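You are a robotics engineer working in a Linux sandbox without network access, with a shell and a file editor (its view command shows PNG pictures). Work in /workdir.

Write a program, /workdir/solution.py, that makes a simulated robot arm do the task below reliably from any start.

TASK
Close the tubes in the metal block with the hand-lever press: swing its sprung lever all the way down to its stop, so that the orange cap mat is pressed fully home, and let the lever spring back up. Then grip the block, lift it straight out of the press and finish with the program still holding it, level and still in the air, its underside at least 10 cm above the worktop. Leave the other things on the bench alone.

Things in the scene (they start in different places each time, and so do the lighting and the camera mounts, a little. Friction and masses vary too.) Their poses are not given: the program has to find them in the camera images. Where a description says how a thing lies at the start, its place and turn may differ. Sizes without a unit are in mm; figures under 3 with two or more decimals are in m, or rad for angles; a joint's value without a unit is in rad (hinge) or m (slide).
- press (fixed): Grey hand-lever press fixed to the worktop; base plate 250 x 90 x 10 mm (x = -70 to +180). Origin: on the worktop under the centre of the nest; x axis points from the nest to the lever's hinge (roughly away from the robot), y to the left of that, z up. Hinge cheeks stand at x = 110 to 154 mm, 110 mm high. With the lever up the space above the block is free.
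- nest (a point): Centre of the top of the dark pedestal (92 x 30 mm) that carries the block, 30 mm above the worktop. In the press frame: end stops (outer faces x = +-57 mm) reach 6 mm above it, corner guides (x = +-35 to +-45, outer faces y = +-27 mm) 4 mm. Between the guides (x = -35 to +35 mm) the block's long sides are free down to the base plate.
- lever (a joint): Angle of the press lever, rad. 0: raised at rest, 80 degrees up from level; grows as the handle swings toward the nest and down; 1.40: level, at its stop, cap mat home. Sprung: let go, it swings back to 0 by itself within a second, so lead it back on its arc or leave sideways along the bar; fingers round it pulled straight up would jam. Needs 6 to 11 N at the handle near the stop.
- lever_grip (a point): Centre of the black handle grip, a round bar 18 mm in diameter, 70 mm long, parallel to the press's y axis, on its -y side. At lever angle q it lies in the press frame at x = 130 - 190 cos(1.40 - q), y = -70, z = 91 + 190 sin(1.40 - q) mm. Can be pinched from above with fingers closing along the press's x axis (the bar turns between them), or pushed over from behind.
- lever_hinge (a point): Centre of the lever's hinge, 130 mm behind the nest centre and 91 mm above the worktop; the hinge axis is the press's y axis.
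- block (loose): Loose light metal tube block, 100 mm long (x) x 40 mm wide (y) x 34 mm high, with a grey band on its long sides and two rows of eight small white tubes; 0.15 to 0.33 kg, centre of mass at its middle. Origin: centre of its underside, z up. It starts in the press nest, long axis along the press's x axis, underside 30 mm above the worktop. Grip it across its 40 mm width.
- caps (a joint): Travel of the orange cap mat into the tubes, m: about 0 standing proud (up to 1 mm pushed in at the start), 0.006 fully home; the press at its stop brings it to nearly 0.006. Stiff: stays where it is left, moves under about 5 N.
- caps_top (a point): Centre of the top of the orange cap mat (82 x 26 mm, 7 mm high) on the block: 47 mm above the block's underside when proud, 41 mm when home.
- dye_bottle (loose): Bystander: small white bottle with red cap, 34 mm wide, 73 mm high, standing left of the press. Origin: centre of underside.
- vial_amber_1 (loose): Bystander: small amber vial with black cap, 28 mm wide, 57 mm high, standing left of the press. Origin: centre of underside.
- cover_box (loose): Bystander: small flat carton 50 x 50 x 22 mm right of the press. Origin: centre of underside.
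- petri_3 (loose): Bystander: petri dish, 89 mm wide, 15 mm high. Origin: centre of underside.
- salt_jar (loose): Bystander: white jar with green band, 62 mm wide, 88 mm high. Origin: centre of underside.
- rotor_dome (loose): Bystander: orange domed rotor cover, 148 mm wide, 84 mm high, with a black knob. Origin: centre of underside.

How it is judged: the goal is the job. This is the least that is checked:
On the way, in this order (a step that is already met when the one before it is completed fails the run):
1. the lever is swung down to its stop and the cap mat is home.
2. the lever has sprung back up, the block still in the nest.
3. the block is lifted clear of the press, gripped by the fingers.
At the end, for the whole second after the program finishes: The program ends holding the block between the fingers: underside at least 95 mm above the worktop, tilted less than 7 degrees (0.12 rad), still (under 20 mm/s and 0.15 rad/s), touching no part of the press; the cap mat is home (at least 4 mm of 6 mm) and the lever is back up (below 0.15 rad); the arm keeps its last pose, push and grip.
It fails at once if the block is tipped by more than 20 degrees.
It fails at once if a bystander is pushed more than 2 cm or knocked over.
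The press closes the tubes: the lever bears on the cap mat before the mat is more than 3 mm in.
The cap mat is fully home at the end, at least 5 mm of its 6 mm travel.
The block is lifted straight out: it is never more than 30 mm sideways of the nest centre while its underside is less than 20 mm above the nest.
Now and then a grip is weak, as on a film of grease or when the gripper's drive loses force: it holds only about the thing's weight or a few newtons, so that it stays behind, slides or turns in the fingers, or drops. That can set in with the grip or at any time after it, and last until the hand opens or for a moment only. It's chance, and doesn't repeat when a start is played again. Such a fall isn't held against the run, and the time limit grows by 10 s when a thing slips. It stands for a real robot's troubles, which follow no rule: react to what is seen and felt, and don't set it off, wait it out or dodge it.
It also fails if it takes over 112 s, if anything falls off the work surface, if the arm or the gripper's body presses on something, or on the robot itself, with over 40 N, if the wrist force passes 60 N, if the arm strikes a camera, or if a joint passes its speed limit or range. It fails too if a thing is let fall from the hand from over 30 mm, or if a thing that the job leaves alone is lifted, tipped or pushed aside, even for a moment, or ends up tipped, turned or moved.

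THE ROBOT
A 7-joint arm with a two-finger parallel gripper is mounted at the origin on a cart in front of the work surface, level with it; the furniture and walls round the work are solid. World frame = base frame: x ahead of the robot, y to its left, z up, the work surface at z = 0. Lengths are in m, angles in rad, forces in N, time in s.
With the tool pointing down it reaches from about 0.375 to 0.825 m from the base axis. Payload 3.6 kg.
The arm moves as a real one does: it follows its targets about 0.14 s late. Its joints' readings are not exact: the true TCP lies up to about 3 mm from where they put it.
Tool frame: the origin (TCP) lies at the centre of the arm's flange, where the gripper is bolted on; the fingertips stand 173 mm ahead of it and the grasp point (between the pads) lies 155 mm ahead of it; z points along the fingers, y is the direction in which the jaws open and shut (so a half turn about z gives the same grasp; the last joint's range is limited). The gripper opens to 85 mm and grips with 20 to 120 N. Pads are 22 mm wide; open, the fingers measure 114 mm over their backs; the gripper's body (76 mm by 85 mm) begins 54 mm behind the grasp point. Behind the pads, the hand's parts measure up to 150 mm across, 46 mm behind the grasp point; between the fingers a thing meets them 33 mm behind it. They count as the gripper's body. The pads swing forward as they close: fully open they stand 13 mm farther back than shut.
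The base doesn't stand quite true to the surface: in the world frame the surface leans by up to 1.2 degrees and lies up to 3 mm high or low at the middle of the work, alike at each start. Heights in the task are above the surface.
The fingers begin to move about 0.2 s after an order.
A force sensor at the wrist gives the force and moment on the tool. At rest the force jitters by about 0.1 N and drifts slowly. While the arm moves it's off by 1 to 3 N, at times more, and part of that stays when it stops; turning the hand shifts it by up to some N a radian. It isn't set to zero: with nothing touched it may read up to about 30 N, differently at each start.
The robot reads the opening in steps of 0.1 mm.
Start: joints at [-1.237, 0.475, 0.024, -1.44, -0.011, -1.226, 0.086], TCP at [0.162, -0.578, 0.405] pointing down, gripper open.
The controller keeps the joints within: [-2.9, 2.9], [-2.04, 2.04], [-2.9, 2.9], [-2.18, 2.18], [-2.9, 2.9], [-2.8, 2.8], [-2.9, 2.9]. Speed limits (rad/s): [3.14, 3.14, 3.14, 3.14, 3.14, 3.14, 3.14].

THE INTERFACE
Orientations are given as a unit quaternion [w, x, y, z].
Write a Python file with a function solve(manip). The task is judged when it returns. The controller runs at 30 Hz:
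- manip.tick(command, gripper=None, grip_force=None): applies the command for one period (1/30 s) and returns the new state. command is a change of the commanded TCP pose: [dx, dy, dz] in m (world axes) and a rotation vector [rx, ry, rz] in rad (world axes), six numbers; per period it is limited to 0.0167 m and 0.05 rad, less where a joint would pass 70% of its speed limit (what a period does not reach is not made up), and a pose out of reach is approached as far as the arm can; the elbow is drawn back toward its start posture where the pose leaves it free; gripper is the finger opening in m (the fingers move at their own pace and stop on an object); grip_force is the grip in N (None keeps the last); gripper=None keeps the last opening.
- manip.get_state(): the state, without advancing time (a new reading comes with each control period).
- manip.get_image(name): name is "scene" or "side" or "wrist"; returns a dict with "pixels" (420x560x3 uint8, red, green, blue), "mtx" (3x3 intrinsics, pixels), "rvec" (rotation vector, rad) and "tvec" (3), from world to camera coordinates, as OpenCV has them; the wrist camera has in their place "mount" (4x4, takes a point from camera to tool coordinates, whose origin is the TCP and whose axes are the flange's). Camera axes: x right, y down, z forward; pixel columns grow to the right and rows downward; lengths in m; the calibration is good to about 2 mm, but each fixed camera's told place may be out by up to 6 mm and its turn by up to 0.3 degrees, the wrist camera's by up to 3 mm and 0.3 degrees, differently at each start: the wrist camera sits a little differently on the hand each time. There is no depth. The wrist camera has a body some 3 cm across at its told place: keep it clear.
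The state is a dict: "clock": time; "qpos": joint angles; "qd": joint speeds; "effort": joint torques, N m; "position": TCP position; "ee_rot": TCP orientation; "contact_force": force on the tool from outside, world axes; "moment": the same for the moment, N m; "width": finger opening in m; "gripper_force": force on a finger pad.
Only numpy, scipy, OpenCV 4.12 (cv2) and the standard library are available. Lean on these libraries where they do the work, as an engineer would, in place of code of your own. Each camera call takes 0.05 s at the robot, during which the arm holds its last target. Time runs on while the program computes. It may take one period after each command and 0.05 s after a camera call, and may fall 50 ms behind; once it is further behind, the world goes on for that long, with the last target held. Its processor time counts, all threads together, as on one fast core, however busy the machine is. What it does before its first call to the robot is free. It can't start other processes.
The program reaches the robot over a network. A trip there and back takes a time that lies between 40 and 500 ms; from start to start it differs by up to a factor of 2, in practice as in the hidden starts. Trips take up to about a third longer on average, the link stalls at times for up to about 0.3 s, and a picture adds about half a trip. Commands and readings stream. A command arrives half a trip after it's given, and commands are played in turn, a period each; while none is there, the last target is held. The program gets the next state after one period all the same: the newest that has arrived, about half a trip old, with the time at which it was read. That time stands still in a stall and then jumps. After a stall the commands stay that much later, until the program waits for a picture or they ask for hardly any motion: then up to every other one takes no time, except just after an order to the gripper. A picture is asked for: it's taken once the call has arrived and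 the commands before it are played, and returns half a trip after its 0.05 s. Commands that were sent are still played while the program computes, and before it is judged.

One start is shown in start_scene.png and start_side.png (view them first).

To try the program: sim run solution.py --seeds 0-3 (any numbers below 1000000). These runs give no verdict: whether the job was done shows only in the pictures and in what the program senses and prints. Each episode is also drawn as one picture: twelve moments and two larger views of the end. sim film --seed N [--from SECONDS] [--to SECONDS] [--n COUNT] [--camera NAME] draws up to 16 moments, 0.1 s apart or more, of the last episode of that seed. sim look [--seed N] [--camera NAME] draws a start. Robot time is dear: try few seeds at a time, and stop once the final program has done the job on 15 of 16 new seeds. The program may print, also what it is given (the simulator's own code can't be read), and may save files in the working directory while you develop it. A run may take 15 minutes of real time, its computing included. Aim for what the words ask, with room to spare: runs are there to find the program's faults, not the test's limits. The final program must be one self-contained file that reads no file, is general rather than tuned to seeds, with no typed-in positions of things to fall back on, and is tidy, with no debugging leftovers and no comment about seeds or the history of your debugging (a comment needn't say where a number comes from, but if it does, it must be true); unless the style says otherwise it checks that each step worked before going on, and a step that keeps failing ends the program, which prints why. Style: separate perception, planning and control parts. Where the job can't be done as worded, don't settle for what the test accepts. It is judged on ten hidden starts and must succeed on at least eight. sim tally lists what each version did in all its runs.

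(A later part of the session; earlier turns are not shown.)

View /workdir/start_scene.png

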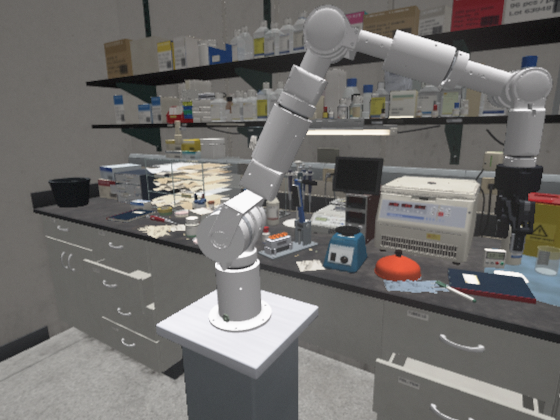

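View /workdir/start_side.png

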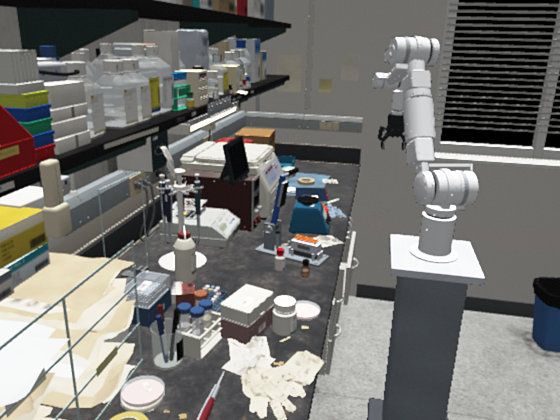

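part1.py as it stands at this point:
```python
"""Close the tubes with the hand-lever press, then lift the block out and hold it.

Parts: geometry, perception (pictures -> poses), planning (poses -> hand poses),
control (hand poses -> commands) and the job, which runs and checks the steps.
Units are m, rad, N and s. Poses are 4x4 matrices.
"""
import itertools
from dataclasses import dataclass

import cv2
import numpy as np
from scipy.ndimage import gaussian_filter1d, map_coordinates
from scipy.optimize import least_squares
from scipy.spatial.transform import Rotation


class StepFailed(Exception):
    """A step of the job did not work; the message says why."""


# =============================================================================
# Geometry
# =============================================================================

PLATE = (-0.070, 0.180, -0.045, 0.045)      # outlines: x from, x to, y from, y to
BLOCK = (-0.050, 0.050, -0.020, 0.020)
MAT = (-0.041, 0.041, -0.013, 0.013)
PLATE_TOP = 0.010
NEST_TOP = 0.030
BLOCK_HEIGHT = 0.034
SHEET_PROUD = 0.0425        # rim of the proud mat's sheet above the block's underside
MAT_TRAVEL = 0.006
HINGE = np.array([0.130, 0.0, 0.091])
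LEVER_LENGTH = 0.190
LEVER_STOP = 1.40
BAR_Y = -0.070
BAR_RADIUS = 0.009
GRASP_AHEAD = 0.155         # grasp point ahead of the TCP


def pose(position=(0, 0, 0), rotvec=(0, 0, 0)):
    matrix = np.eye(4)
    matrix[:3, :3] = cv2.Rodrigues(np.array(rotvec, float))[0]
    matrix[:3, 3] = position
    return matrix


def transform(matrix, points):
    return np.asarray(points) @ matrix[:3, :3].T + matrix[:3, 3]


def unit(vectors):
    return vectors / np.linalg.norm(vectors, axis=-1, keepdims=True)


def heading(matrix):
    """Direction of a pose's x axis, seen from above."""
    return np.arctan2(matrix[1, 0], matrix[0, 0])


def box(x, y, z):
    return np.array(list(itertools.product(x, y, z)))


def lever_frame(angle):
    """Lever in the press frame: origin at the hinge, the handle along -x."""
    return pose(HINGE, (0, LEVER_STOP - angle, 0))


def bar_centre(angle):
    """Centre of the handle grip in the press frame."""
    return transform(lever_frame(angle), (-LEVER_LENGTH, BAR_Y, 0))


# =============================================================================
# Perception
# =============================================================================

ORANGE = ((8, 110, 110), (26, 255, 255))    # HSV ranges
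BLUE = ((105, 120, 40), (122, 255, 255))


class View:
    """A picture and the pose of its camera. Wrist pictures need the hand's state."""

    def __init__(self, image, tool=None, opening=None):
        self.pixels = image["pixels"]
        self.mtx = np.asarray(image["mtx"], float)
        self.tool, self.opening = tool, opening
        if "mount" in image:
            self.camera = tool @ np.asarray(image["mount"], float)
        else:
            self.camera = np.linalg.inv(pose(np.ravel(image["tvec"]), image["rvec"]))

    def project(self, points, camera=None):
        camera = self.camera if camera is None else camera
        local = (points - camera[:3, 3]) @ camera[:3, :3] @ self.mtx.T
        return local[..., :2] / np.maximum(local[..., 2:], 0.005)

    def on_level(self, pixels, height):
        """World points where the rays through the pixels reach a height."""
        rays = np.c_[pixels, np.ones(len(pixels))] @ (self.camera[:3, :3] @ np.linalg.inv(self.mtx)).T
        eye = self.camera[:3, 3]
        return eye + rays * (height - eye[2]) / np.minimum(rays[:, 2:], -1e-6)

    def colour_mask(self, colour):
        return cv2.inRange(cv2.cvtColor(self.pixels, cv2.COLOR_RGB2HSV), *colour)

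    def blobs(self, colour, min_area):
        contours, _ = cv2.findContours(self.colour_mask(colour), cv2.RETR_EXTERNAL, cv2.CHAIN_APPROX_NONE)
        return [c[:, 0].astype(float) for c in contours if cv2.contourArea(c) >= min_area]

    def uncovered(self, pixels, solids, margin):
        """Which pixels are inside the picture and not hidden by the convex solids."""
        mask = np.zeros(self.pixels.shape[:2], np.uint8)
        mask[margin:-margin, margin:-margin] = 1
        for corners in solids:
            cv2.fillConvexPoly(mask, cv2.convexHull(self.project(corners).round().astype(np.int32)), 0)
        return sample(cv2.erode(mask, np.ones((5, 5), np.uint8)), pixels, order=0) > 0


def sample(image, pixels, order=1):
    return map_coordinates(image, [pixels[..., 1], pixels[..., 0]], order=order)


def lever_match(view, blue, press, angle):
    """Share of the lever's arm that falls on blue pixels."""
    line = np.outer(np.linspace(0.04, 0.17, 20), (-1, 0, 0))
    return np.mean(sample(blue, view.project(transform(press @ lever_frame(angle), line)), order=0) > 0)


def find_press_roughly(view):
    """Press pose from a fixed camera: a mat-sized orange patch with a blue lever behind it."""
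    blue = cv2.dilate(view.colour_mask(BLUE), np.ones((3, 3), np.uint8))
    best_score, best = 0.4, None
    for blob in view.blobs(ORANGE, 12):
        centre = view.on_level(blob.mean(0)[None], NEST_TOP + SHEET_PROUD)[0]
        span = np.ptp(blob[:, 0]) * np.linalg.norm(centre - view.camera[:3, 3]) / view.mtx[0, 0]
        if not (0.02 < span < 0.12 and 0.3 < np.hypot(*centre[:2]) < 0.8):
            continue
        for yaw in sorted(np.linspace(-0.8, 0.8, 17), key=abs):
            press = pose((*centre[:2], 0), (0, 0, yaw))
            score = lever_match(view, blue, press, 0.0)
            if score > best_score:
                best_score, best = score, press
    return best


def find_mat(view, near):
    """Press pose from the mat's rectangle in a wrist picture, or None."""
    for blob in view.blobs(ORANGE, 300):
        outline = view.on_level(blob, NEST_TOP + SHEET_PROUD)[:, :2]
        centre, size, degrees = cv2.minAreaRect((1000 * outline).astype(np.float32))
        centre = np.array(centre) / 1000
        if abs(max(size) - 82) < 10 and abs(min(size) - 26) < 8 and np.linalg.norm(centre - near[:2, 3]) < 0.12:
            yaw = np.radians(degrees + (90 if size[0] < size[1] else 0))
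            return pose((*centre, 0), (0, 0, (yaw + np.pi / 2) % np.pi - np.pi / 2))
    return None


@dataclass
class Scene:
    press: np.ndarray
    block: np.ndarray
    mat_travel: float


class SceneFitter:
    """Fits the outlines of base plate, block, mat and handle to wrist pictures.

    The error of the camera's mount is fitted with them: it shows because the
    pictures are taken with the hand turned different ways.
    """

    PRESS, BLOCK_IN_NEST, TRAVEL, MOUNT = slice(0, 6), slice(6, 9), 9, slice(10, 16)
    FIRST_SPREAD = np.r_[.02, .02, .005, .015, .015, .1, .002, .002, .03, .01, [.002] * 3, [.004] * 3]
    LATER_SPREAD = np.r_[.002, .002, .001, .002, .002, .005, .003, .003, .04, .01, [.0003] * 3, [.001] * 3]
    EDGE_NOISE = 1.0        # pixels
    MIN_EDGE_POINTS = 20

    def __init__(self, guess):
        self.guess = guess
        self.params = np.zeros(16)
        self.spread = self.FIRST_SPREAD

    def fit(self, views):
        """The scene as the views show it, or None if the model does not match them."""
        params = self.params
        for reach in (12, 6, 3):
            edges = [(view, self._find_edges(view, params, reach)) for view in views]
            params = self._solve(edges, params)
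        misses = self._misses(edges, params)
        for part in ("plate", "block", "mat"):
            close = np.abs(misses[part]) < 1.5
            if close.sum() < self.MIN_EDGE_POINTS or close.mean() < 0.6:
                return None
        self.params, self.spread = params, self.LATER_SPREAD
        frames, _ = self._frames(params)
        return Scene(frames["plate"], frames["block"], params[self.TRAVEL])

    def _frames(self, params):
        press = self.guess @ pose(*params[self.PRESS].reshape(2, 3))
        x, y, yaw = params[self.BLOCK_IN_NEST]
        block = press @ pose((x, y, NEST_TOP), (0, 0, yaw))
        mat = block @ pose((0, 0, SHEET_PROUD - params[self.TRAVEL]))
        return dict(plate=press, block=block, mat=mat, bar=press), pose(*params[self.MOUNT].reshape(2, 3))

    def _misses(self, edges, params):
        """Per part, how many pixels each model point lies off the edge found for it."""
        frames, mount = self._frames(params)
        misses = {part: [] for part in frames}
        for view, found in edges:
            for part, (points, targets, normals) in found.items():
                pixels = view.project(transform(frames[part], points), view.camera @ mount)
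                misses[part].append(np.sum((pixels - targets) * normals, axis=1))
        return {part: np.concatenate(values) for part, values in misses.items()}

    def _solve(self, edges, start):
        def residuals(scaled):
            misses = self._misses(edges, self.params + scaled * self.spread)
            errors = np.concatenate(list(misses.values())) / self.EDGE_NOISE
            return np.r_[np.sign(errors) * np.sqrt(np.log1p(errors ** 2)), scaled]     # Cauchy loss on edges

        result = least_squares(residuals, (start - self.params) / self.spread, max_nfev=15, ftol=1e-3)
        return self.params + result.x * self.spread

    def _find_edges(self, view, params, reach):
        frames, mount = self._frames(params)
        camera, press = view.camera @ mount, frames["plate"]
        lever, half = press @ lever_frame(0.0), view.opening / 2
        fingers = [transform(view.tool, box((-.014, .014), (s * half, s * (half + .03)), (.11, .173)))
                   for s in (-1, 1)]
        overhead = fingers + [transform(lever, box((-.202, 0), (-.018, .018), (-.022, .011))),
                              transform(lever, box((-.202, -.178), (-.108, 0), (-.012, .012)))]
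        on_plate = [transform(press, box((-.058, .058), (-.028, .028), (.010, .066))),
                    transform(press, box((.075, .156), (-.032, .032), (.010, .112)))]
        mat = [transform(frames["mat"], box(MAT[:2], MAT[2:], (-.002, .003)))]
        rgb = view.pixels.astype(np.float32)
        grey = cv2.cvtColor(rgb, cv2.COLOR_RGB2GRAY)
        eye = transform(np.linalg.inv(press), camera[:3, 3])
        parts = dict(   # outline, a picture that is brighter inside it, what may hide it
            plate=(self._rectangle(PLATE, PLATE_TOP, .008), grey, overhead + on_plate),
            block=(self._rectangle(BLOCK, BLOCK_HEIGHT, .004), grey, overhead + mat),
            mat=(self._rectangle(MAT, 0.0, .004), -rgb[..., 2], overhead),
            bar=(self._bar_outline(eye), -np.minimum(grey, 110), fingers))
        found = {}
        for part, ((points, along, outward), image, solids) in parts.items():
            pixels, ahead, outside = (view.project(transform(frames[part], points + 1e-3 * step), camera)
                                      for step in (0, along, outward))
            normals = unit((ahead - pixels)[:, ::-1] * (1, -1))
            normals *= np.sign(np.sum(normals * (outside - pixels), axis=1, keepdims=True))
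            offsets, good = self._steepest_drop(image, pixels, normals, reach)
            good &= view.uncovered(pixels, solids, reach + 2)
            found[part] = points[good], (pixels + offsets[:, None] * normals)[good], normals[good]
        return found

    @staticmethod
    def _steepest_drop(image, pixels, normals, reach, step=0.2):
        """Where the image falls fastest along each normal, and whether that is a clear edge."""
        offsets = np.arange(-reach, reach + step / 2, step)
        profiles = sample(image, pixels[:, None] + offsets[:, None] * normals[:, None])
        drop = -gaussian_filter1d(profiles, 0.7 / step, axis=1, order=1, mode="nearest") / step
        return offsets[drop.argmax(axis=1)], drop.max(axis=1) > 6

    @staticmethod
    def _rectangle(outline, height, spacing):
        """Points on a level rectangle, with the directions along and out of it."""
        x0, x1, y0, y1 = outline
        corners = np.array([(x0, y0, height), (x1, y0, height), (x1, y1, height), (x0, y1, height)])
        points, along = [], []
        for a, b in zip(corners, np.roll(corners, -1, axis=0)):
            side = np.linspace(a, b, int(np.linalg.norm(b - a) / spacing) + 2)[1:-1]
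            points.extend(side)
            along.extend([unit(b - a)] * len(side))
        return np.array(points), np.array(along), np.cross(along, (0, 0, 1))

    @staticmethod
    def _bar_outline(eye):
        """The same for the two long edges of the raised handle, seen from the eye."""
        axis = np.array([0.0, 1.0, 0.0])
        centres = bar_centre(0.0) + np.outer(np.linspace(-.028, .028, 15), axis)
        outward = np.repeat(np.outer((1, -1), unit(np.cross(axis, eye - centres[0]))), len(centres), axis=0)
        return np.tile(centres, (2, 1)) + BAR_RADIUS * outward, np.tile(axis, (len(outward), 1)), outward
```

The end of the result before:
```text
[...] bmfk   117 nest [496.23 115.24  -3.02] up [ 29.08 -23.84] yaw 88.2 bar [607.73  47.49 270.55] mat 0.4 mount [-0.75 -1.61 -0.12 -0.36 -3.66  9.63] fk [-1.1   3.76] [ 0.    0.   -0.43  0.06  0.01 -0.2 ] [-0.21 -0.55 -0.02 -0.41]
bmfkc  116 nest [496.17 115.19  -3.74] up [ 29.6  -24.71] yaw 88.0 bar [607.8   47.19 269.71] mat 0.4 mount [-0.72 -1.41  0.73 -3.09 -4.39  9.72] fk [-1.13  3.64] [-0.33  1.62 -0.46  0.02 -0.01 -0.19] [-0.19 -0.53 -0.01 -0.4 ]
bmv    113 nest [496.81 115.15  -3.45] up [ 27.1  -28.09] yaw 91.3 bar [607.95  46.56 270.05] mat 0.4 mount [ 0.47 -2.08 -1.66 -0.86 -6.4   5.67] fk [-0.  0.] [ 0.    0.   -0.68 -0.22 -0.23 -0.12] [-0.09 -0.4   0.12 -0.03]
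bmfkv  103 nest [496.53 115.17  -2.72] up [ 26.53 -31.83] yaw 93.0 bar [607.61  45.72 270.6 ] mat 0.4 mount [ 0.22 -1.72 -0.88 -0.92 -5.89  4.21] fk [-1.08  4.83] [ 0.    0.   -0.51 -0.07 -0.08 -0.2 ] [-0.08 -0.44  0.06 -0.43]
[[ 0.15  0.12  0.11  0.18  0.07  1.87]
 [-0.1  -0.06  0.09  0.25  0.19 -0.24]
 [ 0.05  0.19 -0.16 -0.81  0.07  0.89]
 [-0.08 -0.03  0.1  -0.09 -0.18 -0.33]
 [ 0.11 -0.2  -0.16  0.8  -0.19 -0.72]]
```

```bash
cd /workdir; python3 - <<'E'
s=open('part1.py').read()
def rep(a,b):
    global s
    assert s.count(a)==1,a
    s=s.replace(a,b)
rep("PLATE_TOP = 0.010\n","BEVEL = 0.0006              # the top faces of plate and block look this much smaller\nPLATE_TOP = 0.010\n")
rep("self._rectangle(PLATE, PLATE_TOP, .008)","self._rectangle(PLATE, BEVEL, PLATE_TOP, .008)")
rep("self._rectangle(BLOCK, BLOCK_HEIGHT, .004)","self._rectangle(BLOCK, BEVEL, BLOCK_HEIGHT, .004)")
rep("self._rectangle(MAT, 0.0, .004)","self._rectangle(MAT, 0.0, 0.0, .004)")
rep("def _rectangle(outline, height, spacing)","def _rectangle(outline, inset, height, spacing)")
rep("x0, x1, y0, y1 = outline","x0, x1, y0, y1 = np.add(outline, (inset, -inset, inset, -inset))")
a=s.index("    PRESS, BLOCK_IN_NEST"); b=s.index("    EDGE_NOISE")
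s=s[:a]+'''    # The unknowns (poses as position and rotation vector), and how far each may be off.
    PRESS, BLOCK_IN_NEST, TRAVEL, MOUNT = slice(0, 6), slice(6, 12), 12, slice(13, 19)
    SEATED = (.003, .003, .0001, .001, .001, .04)
    UNSEATED = (.01, .01, .005, .08, .05, .1)
    FIRST_SPREAD = np.r_[.02, .02, .005, .012, .012, .1, SEATED, .01, [.002] * 3, .004, .004, .008]
    LATER_SPREAD = np.r_[.002, .002, .001, .002, .002, .01, SEATED, .01, [.0003] * 3, [.001] * 3]
'''+s[b:]
rep("np.zeros(16)","np.zeros(len(self.FIRST_SPREAD))")
rep('''        x, y, yaw = params[self.BLOCK_IN_NEST]
        block = press @ pose((x, y, NEST_TOP), (0, 0, yaw))
''','''        block = press @ pose((0, 0, NEST_TOP)) @ pose(*params[self.BLOCK_IN_NEST].reshape(2, 3))
''')
rep('''def box(x''','''def turn_between(start, end):
    """Rotation vector, in world axes, that turns one pose into another."""
    return Rotation.from_matrix(end[:3, :3] @ start[:3, :3].T).as_rotvec()


def box(x''')
open('part1.py','w').write(s)
E
cat > part2.py <<'E'
def mat_shift(before, after):
    """How far, in pixels, the gripped block's mat has moved between two wrist pictures."""
    blobs = [view.blobs(ORANGE, 300) for view in (before, after)]
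    if not all(blobs):
        return np.inf
    old, new = (max(found, key=len) for found in blobs)
    return max(np.percentile(KDTree(a).query(b)[0], 92) for a, b in ((old, new), (new, old)))


# =============================================================================
# Planning
# =============================================================================

TRAVEL_HEIGHT = 0.345       # of the grasp point: the fingertips clear the raised lever
WRIST_BEHIND = 0.298        # the arm's wrist centre behind the grasp point
WRIST_MIN_RADIUS = 0.425    # nearer to the base axis the elbow runs out of range
GRIP_HEIGHT = 0.019         # grasp point above the block's underside, just over its centre of mass
HOLD_HEIGHT = 0.125         # block's underside above the worktop at the end


def hand_pose(frame, point, turn, lean=0.0):
    """TCP pose that puts the grasp point at a point of a frame, fingers down.

    turn: the side that the camera is on; lean: tilts the wrist toward the frame's +x.
    """
    return (frame @ pose(point, (0, lean, 0)) @ pose(rotvec=(0, 0, turn))
            @ pose((0, 0, GRASP_AHEAD), (np.pi, 0, 0)))


def raised(tool, press, height):
    return pose(height * press[:3, 2]) @ tool


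def survey_poses(press):
    """Views from the left and the right of the press; the last one is near the handle."""
    return [hand_pose(press, (0.03, 0.05, TRAVEL_HEIGHT + 0.015), np.pi / 2),
            hand_pose(press, (0.07, -0.06, TRAVEL_HEIGHT), np.pi / 2),
            hand_pose(press, (0.02, -0.03, TRAVEL_HEIGHT), -np.pi / 2),
            hand_pose(press, (0.04, -0.11, TRAVEL_HEIGHT), -np.pi / 2)]


class LeverPlan:
    """Hand poses that carry the pinched handle along its arc, the camera on the outside."""

    def __init__(self, press):
        self.press = press
        radius = np.hypot(*transform(press, bar_centre(LEVER_STOP))[:2])
        self.lean_at_stop = np.clip((WRIST_MIN_RADIUS - radius) / WRIST_BEHIND, 0.0, 0.35)

    def hand(self, angle, depth=0.0):
        """depth: how far the handle lies behind the grasp point."""
        lean = self.lean_at_stop * angle / LEVER_STOP
        return hand_pose(self.press, bar_centre(angle), -np.pi / 2, lean) @ pose((0, 0, depth))

    def outward(self, angle):
        """World direction from the hinge to the handle."""
        return -(self.press @ lever_frame(angle))[:3, 0]


def block_hand(block, clearance=0.0):
    """Grip across the block's width, the camera on the side away from the lever."""
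    return hand_pose(block, (0, 0, GRIP_HEIGHT + clearance), np.pi)


# =============================================================================
# Control
# =============================================================================

PERIOD = 1 / 30
FULLY_OPEN = 0.085


class Arm:
    """Streams smooth motions to the robot and reads what it feels."""

    TURN_RATE = 0.9                 # mean rate of a turn of the hand
    DEAD_HEADING = -0.75 * np.pi    # turning through this heading would overwind the last joint

    def __init__(self, manip):
        self.manip = manip
        self.state = manip.get_state()
        self.target = self.tool
        self.forces = deque([self.state["contact_force"]], maxlen=4)
        self.zero_force()

    @property
    def tool(self):
        turn = Rotation.from_quat(np.roll(self.state["ee_rot"], -1))
        return pose(self.state["position"], turn.as_rotvec())

    @property
    def force(self):
        return np.mean(self.forces, axis=0) - self.force_offset

    def zero_force(self):
        self.force_offset = np.mean(self.forces, axis=0)

    def step(self, target=None, opening=None, grip_force=None):
        target = self.target if target is None else target
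        command = np.r_[target[:3, 3] - self.target[:3, 3], turn_between(self.target, target)]
        self.state = self.manip.tick(command, opening, grip_force)
        self.forces.append(self.state["contact_force"])
        self.target = target

    def hold(self, duration):
        for _ in range(round(duration / PERIOD)):
            self.step()

    def follow(self, path, duration, stop=None):
        """Run along path(0..1), easing in and out. False if stop() cut it short."""
        for u in np.linspace(0, 1, int(np.ceil(duration / PERIOD)) + 1)[1:]:
            self.step(path(u * u * (3 - 2 * u)))
            if stop and stop():
                return False
        return True

    def move(self, goal, speed=0.15, stop=None, round_base=False):
        """Move on a straight line, or on an arc round the base. False if stop() cut it short."""
        start = self.target
        spin = np.diff([(heading(end) - self.DEAD_HEADING) % (2 * np.pi) for end in (start, goal)])[0]
        tilt = turn_between(start, pose(rotvec=(0, 0, -spin)) @ goal)
        a, b = start[:3, 3], goal[:3, 3]

        def path(u):
            position = a + u * (b - a)
            if round_base:
                plan = complex(*a[:2]) ** (1 - u) * complex(*b[:2]) ** u
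                position[:2] = plan.real, plan.imag
            return pose(position, (0, 0, u * spin)) @ pose(rotvec=u * tilt) @ pose(-a) @ start

        turn = np.hypot(spin, np.linalg.norm(tilt))
        return self.follow(path, max(0.6, np.linalg.norm(b - a) / speed, turn / self.TURN_RATE), stop)

    def on_target(self):
        tool = self.tool
        return (np.linalg.norm(tool[:3, 3] - self.target[:3, 3]) < 0.002
                and np.linalg.norm(turn_between(tool, self.target)) < 0.015)

    def settle(self, timeout=2.0):
        """Wait until the readings show the arm at rest on its target."""
        calm = 0
        for _ in range(round(timeout / PERIOD)):
            self.step()
            calm = calm + 1 if self.on_target() and np.abs(self.state["qd"]).max() < 0.03 else 0
            if calm >= 3:
                break
        return self.on_target()

    def go(self, goal, speed=0.15, round_base=False):
        """Move through free space and check that the hand arrived."""
        for _ in range(3):
            if not self.move(goal, speed, lambda: np.linalg.norm(self.force) > 25, round_base):
                raise StepFailed("the hand met something on its way")
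            if self.settle():
                self.zero_force()
                return
            self.target = self.tool     # the controller dropped part of the motion
        raise StepFailed("the arm cannot reach a planned pose")

    def set_fingers(self, opening, grip_force=None, timeout=3.0):
        """Order an opening, wait until the fingers have stopped and return where."""
        first = self.state["width"]
        self.step(opening=opening, grip_force=grip_force)
        width, since = first, self.state["clock"]
        for _ in range(round(timeout / PERIOD)):
            self.step()
            if abs(self.state["width"] - width) > 0.0003:
                width, since = self.state["width"], self.state["clock"]
            if abs(width - opening) < 0.002 or (abs(width - first) > 0.002 and self.state["clock"] - since > 0.25):
                break
        return self.state["width"]

    def wrist_view(self):
        image = self.manip.get_image("wrist")
        self.step()
        return View(image, self.tool, self.state["width"])


class LeverDrive:
    """Leads the pinched handle along its arc, giving way to force along the lever."""

    GIVE = 1e-4             # m/s per N
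    STOP_FORCE = 19.0
    JAM_FORCE = 35.0
    MAX_DEPTH = 0.032

    def __init__(self, arm, plan):
        self.arm, self.plan = arm, plan
        self.angle = self.depth = 0.0
        self.shift = np.zeros(3)

    def _hand(self):
        outward = self.plan.outward(self.angle)
        strain = self.arm.force @ outward
        self.shift += outward * self.GIVE * PERIOD * (strain - np.clip(strain, -2.0, 2.0))
        return pose(self.shift) @ self.plan.hand(self.angle, self.depth)

    def _push(self):
        return self.arm.force @ self.plan.press[:3, 2]

    def _jammed(self):
        return np.linalg.norm(self.arm.force) > self.JAM_FORCE

    def swing(self, angle, rate=0.3):
        start = self.angle

        def path(u):
            self.angle = start + u * (angle - start)
            return self._hand()

        return self.arm.follow(path, max(0.6, abs(angle - start) / rate), self._jammed)

    def push_to_stop(self):
        firm = 0
        while firm < 20:
            if self.depth > self.MAX_DEPTH or self._jammed():
                return False
            lacking = self.STOP_FORCE - self._push()
            firm = firm + 1 if lacking < 2.0 else 0
            advance = PERIOD * np.clip(lacking * 3e-4, -0.004, 0.004)
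            if self.angle < LEVER_STOP:
                self.angle += advance / LEVER_LENGTH
            else:
                self.depth += advance
            self.arm.step(self._hand())
        return True


class Job:
    def __init__(self, manip):
        self.manip = manip
        self.side = View(manip.get_image("side"))
        self.arm = Arm(manip)

    def run(self):
        arm = self.arm
        press = find_press_roughly(self.side)
        arm.go(survey_poses(press)[0], 0.22, True)
        views = [arm.wrist_view()]
        press = find_mat(views[0], press)
        for tool in survey_poses(press)[1:]:
            arm.go(tool)
            views.append(arm.wrist_view())
        F = SceneFitter(press); sc = F.fit(views); print(arm.state['clock'], F.params*1e3, sc.press[:3,3], sc.press[:3,2],heading(sc.press))
        plan = LeverPlan(sc.press)
        arm.step(opening=0.05)
        arm.go(plan.hand(0, -0.055)); arm.go(plan.hand(0), 0.06); arm.wrist_view()
        print(arm.set_fingers(0, 25), arm.force, arm.state['clock'])
        arm.wrist_view()
        d = LeverDrive(arm, plan)
        print(d.swing(LEVER_STOP-0.03), arm.state['clock'])
        print(d.push_to_stop(), d.angle, d.depth, d.shift, arm.state['clock'])
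        arm.wrist_view()
        print(d.swing(0.03), d.shift)
        arm.hold(.3); arm.wrist_view()
        arm.set_fingers(0.05)
        arm.go(plan.hand(0, -0.06), 0.08)
        arm.step(opening=FULLY_OPEN)
        arm.go(tool)
        sc = F.fit([arm.wrist_view()]); print(arm.state['clock'], F.params*1e3)
        arm.go(hand_pose(sc.press, (0,0,TRAVEL_HEIGHT), np.pi))
        arm.go(block_hand(sc.block, 0.09))
        sc = F.fit([arm.wrist_view()]); print(arm.state['clock'], F.params*1e3)
        arm.step(opening=0.065)
        arm.go(block_hand(sc.block), 0.06)
        print(arm.set_fingers(0, 60), arm.force, arm.state['clock'], arm.state['qpos'])
        v = arm.wrist_view(); t=arm.target
        for h in (0.012, 0.095):
            arm.move(raised(t, sc.press, h), 0.05); arm.settle()
            print(mat_shift(v, arm.wrist_view()), arm.force)


def solve(manip):
    Job(manip).run()
E
cat part1.py part2.py | sed 's/^from dataclasses/from collections import deque\nfrom dataclasses/; s/^from scipy.spatial.transform/from scipy.spatial import KDTree\nfrom scipy.spatial.transform/' > solution.py
cat > rec_tail.py <<'E'


_solve = solve
def solve(manip):
    import pickle, time, traceback
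    np.set_printoptions(precision=3, suppress=True, linewidth=220)
    class Rec:
        log=[]; shots=[]
        def tick(s,c,g=None,f=None):
            st=manip.tick(c,g,f); s.log.append((np.array(c),g,st)); return st
        def get_state(s): return manip.get_state()
        def get_image(s,n):
            im=manip.get_image(n); s.shots.append((n,im,len(s.log))); return im
    r=Rec(); tag='%d'%abs(manip.get_state()['contact_force'].sum()*1e4)
    try: _solve(r)
    except Exception: print(traceback.format_exc())
    print('rec',tag, 'qmax',np.abs([l[2]['qpos'] for l in r.log]).max(0))
    pickle.dump((r.log,r.shots),open('data/r_%s.pkl'%tag,'wb'))
E
cat solution.py rec_tail.py > dev.py; sim run dev.py --seeds 3
```

```text
seed 3: ran (64.35 s, 0.08 s of it while the program computed)
  peaks (forces smoothed over 0.04 s; joint_speed as a share of its limit): {'wrist_N': 26.51, 'joint_speed': 0.43}
  printed:
    18.4833 [ -0.419  -1.082  -3.536 -11.459  25.628  -8.405  -1.043  -0.36   -0.01    0.065   0.012  -9.168   0.212  -0.177   0.291  -0.558   1.224  -1.283  11.876] [ 0.452  0.17  -0.004] [0.028 0.005 1.   ] -0.24056564376078068
    0.017145 [-0.482  0.72   0.455] 22.925
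    True 28.075
    True 1.4001050315847765 0.00876412571615111 [ 0.    -0.    -0.001] 34.1583
    True [ 0.002 -0.    -0.003]
    44.5667 [ -0.286  -1.064  -2.695 -10.958  24.307 -10.515  -0.066  -0.4     0.001   0.175   0.034  -5.518   5.63   -0.174   0.267  -0.487   1.512  -0.983  11.949]
    54.4917 [ -0.908  -1.783  -2.241 -10.991  22.927  -9.348   0.144  -0.356   0.028   0.177  -0.352  -9.263   5.092  -0.157   0.268  -0.444   1.851  -0.934  11.962]
    0.039285 [ 0.076 -0.033 -0.639] 57.6 [ 0.48   0.558 -0.043 -1.949  0.053 -0.66  -2.489]
    0.0 [ 0.073 -0.067 -2.702]
    1.0 [-0.026 -0.159 -2.593]
    rec 59362 qmax [1.241 0.558 0.523 2.073 0.134 1.411 2.497]
seed 3 drawn, picture: /workdir/pics/film_7_3.png
1 run
```

View /workdir/pics/film_7_3.png

```bash
cd /workdir; cat > show.py <<'E'
import pickle,sys,cv2,numpy as np
from scipy.spatial.transform import Rotation as Rot
np.set_printoptions(precision=1,suppress=True,linewidth=200)
log,sh=pickle.load(open('data/r_%s.pkl'%sys.argv[1],'rb'))
ims=[s[1]['pixels'].copy() for s in sh if s[0]=='wrist']
while len(ims)%4: ims.append(ims[0]*0)
cv2.imwrite('v.png',cv2.resize(np.vstack([np.hstack(ims[i:i+4]) for i in range(0,len(ims),4)]),None,fx=.85,fy=.85)[...,::-1])
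if len(sys.argv)>2:
  f0=None
  for c,g,s in log[::int(sys.argv[4])]:
    if float(sys.argv[2])<s['clock']<float(sys.argv[3]):
        if f0 is None: f0=s['contact_force']
        print('%.2f'%s['clock'],(s['position']+Rot.from_quat(np.roll(s['ee_rot'],-1)).apply([0,0,.155]))*1e3,s['contact_force']-f0,'%.1f %.1f'%(s['width']*1e3,s['gripper_force']))
E
python3 show.py 59362 21.3 41 5
```

View /workdir/v.png

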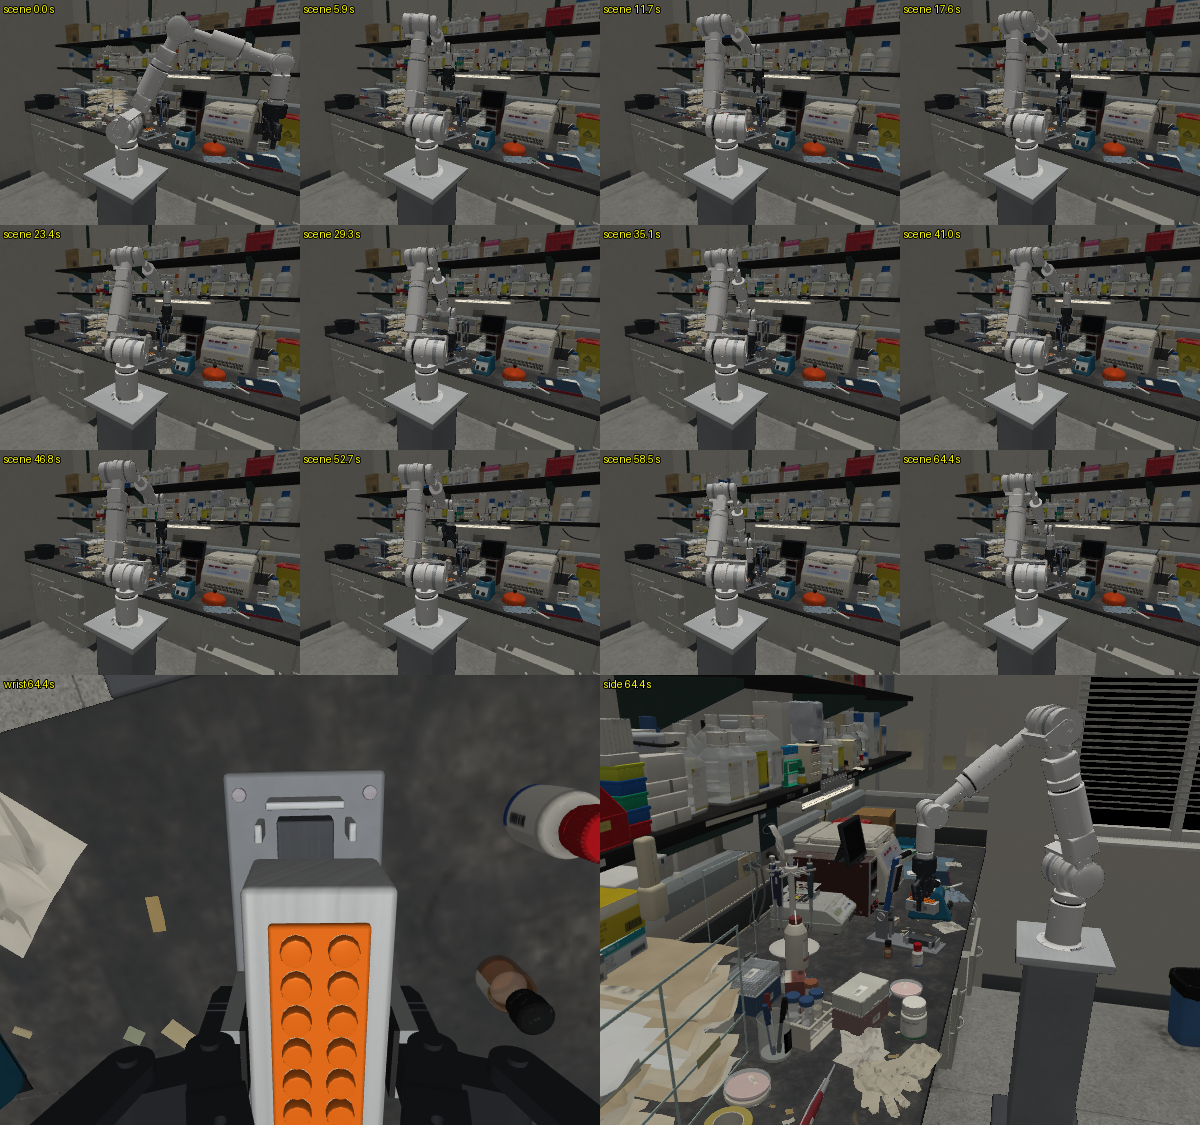

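```text
21.90 [537.6  80.8 272.8] [0. 0. 0.] 50.0 0.0
22.07 [537.6  80.8 272.8] [-0.1  0.2  0.2] 50.0 0.0
22.21 [537.6  80.8 272.8] [ 0.  -0.1  0.1] 50.0 0.0
22.35 [537.6  80.8 272.7] [-0.2  0.1  0.4] 50.0 0.0
22.56 [537.5  80.7 272.6] [-0.1 -0.   0.2] 27.9 0.0
22.73 [536.8  80.9 272.6] [-0.4  0.4  1.9] 17.1 30.9
22.89 [536.9  80.8 272.6] [-1.   1.   0.5] 17.1 30.7
23.64 [537.1  80.8 272.8] [-2.3  1.2 -6.3] 17.1 30.1
23.80 [537.2  80.8 272.8] [-2.3  1.1 -7.1] 17.1 30.0
23.97 [537.2  80.8 272.8] [-2.1  0.9 -9.5] 17.1 29.8
24.14 [537.   80.9 272.8] [-0.1  0.6 -9.9] 17.1 29.8
24.30 [536.   81.  272.6] [  4.1   2.5 -11.2] 17.1 29.7
24.47 [532.3  81.9 272. ] [  5.9   1.6 -11.4] 17.1 29.7
24.63 [527.1  83.2 271.2] [ 6.3  1.  -9.9] 17.1 29.7
24.81 [520.7  84.7 270. ] [ 6.2  0.6 -6.2] 17.1 29.7
24.96 [514.2  86.3 268.5] [ 5.4  0.6 -1.8] 17.1 29.8
25.13 [504.9  88.5 265.9] [4.7 0.6 2.4] 17.1 29.9
25.28 [494.3  91.  261.4] [3.2 0.4 5.8] 17.1 30.6
25.46 [483.3  93.6 255.7] [3.2 0.3 5. ] 17.1 30.9
25.60 [473.7  95.9 250.1] [3.7 0.2 4.2] 17.1 31.3
25.77 [462.4  98.6 242.4] [4.9 0.8 3.2] 17.1 31.7
25.97 [449.3 101.6 232.5] [5.2 0.6 2.7] 17.1 31.8
26.12 [439.7 103.9 223.6] [6.4 1.3 1.9] 17.1 32.2
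26.26 [431.4 105.8 215.7] [5.4 0.5 4.8] 17.1 32.0
26.43 [422.1 107.9 204.6] [7.  0.4 3. ] 17.1 32.5
26.60 [414.4 109.7 194.7] [7.9 0.2 2.9] 17.1 32.3
26.77 [407.1 111.4 184. ] [5.9 0.9 4.3] 17.1 32.0
26.97 [399.2 113.2 169.8] [4.5 0.4 4.7] 17.1 31.8
27.14 [393.8 114.4 157.6] [3.5 0.5 6.2] 17.1 32.4
27.27 [390.5 115.1 148.6] [2.6 0.8 6.2] 17.1 32.8
27.46 [386.8 115.9 136.8] [3.  0.3 6.9] 17.1 33.4
27.62 [384.3 116.5 127.4] [ 3.  -0.3  6. ] 17.1 33.6
27.80 [382.3 116.9 117.8] [1.3 0.4 7.6] 17.1 34.1
27.97 [381.  117.1 110.4] [1.4 0.3 7.5] 17.1 34.4
28.11 [380.3 117.2 105.3] [0.5 0.4 8.6] 17.1 34.7
28.30 [379.7 117.4 100.2] [0.1 0.5 7.3] 17.1 34.8
28.43 [379.5 117.4  98.2] [1.1 0.7 8. ] 17.1 34.9
28.64 [379.4 117.4  96.8] [0.2 0.4 7.4] 17.1 35.0
28.80 [379.3 117.4  96.2] [-0.1  0.4  7.8] 17.1 35.0
28.98 [379.3 117.4  95.6] [-0.   0.4  7.3] 17.1 35.0
29.12 [379.2 117.4  95.1] [0.1 0.4 7.6] 17.1 35.1
29.23 [379.2 117.4  94.7] [-0.2  0.5  8.2] 17.1 35.2
29.47 [379.1 117.4  94. ] [-0.4  0.5 10.1] 17.1 35.3
29.64 [379.1 117.4  93.4] [-0.7  0.5  9.7] 17.1 35.4
29.81 [379.  117.5  92.8] [-0.6  0.2  9.8] 17.1 35.4
29.95 [379.  117.4  92.4] [-0.5  0.4 10.1] 17.1 35.4
30.10 [379.  117.4  92. ] [-0.8  0.4 10.4] 17.1 35.4
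30.28 [379.  117.5  91.5] [-0.7  0.2 10.4] 17.1 35.5
30.46 [378.9 117.5  91. ] [-0.7  0.  10.2] 17.1 35.5
30.58 [378.9 117.5  90.6] [-0.5 -0.   9.8] 17.1 35.5
30.79 [378.9 117.5  90.1] [-0.5  0.4 10.4] 17.1 35.5
30.94 [378.9 117.5  89.7] [-0.7  0.2 10.4] 17.1 35.5
31.11 [378.8 117.5  89.3] [-0.1  0.3 10.2] 17.1 35.5
31.26 [378.8 117.5  88.9] [-0.5  0.4  9.8] 17.1 35.6
31.47 [378.8 117.5  88.3] [-0.4  0.3 10.2] 17.1 35.6
31.61 [378.8 117.5  87.9] [-0.1  0.2 10. ] 17.1 35.6
31.77 [378.7 117.5  87.6] [-0.2  0.  10.3] 17.1 35.6
31.96 [378.7 117.5  87.1] [-0.1  0.1 10.2] 17.1 35.6
32.12 [378.7 117.5  86.6] [-0.1  0.3 10.1] 17.1 35.6
32.21 [378.7 117.5  86.4] [-0.2  0.3 10.1] 17.1 35.6
32.47 [378.7 117.5  85.7] [-0.1  0.5 10.1] 17.1 35.6
32.64 [378.7 117.5  85.3] [ 0.2  0.3 10.2] 17.1 35.6
32.76 [378.7 117.5  85. ] [-0.2  0.3 10.3] 17.1 35.7
32.98 [378.6 117.5  84.4] [ 0.2  0.2 10.1] 17.1 35.7
33.12 [378.6 117.5  84. ] [-0.1  0.7 10.8] 17.1 35.7
33.31 [378.6 117.5  83.6] [-0.6  0.4 11.2] 17.1 35.7
33.48 [378.6 117.5  83.5] [-0.4  0.9 17.5] 17.1 36.4
33.64 [378.6 117.5  83.4] [ 0.1  1.1 20.8] 17.1 36.7
33.77 [378.6 117.5  83.4] [ 0.2  1.3 24.6] 17.1 37.1
33.90 [378.6 117.4  83.3] [ 0.7  1.4 25.7] 17.1 37.1
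34.13 [378.5 117.5  83.3] [ 0.8  1.4 26.1] 17.1 37.3
34.83 [378.6 117.4  83.3] [ 0.6  1.6 25. ] 17.1 37.2
35.02 [378.6 117.4  83.3] [ 0.9  1.7 25.2] 17.1 37.2
35.17 [378.5 117.4  83.3] [ 0.7  1.8 25.2] 17.1 37.2
35.33 [378.6 117.4  83.3] [ 0.7  1.7 24.8] 17.1 37.1
35.45 [378.5 117.4  83.4] [ 2.7  2.  19.8] 17.1 36.7
35.69 [378.6 117.5  87.1] [8.8 1.9 5. ] 17.1 35.4
35.83 [378.8 117.4  91.7] [9.4 1.7 2.5] 17.1 35.2
35.97 [379.1 117.4  96.6] [9.  1.7 0.7] 17.1 35.1
36.20 [380.3 117.2 106.4] [8.7 2.2 0.4] 17.1 35.6
36.29 [381.1 117.  111.3] [ 8.6  1.5 -0.5] 17.1 35.8
36.52 [384.1 116.5 125.2] [ 8.4  0.5 -1.3] 17.1 36.3
36.68 [387.1 115.9 135.4] [ 7.3  1.4 -1.2] 17.1 37.0
36.85 [391.2 115.  146.7] [ 7.8  1.1 -1.1] 17.1 37.6
36.95 [394.1 114.3 153.6] [ 7.   0.5 -4.2] 17.1 37.6
37.17 [401.8 112.6 168.5] [ 6.8  0.9 -3.3] 17.1 38.3
37.34 [407.1 111.4 177.2] [ 6.6  1.1 -3. ] 17.1 38.9
37.51 [412.3 110.2 184.7] [ 8.1  1.1 -4.7] 17.1 39.2
37.66 [419.6 108.5 194. ] [ 6.1  0.5 -4.4] 17.1 39.6
37.86 [431.2 105.8 206.5] [ 7.8  0.7 -8.9] 17.1 40.1
38.00 [441.3 103.4 215.6] [ 15.2   2.2 -17.1] 17.1 40.4
38.18 [452.3 100.8 224.9] [ 13.1   2.2 -18.8] 17.1 40.2
38.37 [462.7  98.4 232.8] [  7.7   1.2 -15.7] 17.1 39.7
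38.49 [469.8  96.7 237.7] [  5.8   0.7 -10.5] 17.1 39.5
38.69 [482.6  93.6 245.3] [ 1.5  0.1 -4.7] 17.1 39.0
38.86 [494.1  90.9 251. ] [-5.2 -0.4  7.9] 17.1 39.3
38.99 [502.4  88.9 254.1] [-4.3 -0.1  6.8] 17.1 39.4
39.17 [511.6  86.7 256.7] [-3.1 -0.3  5.2] 17.1 39.7
39.36 [519.9  84.8 258.5] [-3.2  0.3  4.9] 17.1 40.0
39.53 [526.3  83.2 259.7] [-3.6 -0.1  5. ] 17.1 40.3
39.69 [530.3  82.2 260.3] [-3.3 -0.3  4.3] 17.1 40.4
40.53 [533.7  81.4 260.7] [-3.6 -0.7  6.1] 17.1 40.6
40.73 [533.7  81.4 260.7] [-3.8 -0.9  5.8] 17.1 40.6
40.85 [533.8  81.4 260.7] [-3.9 -0.7  6.7] 17.1 40.7
```

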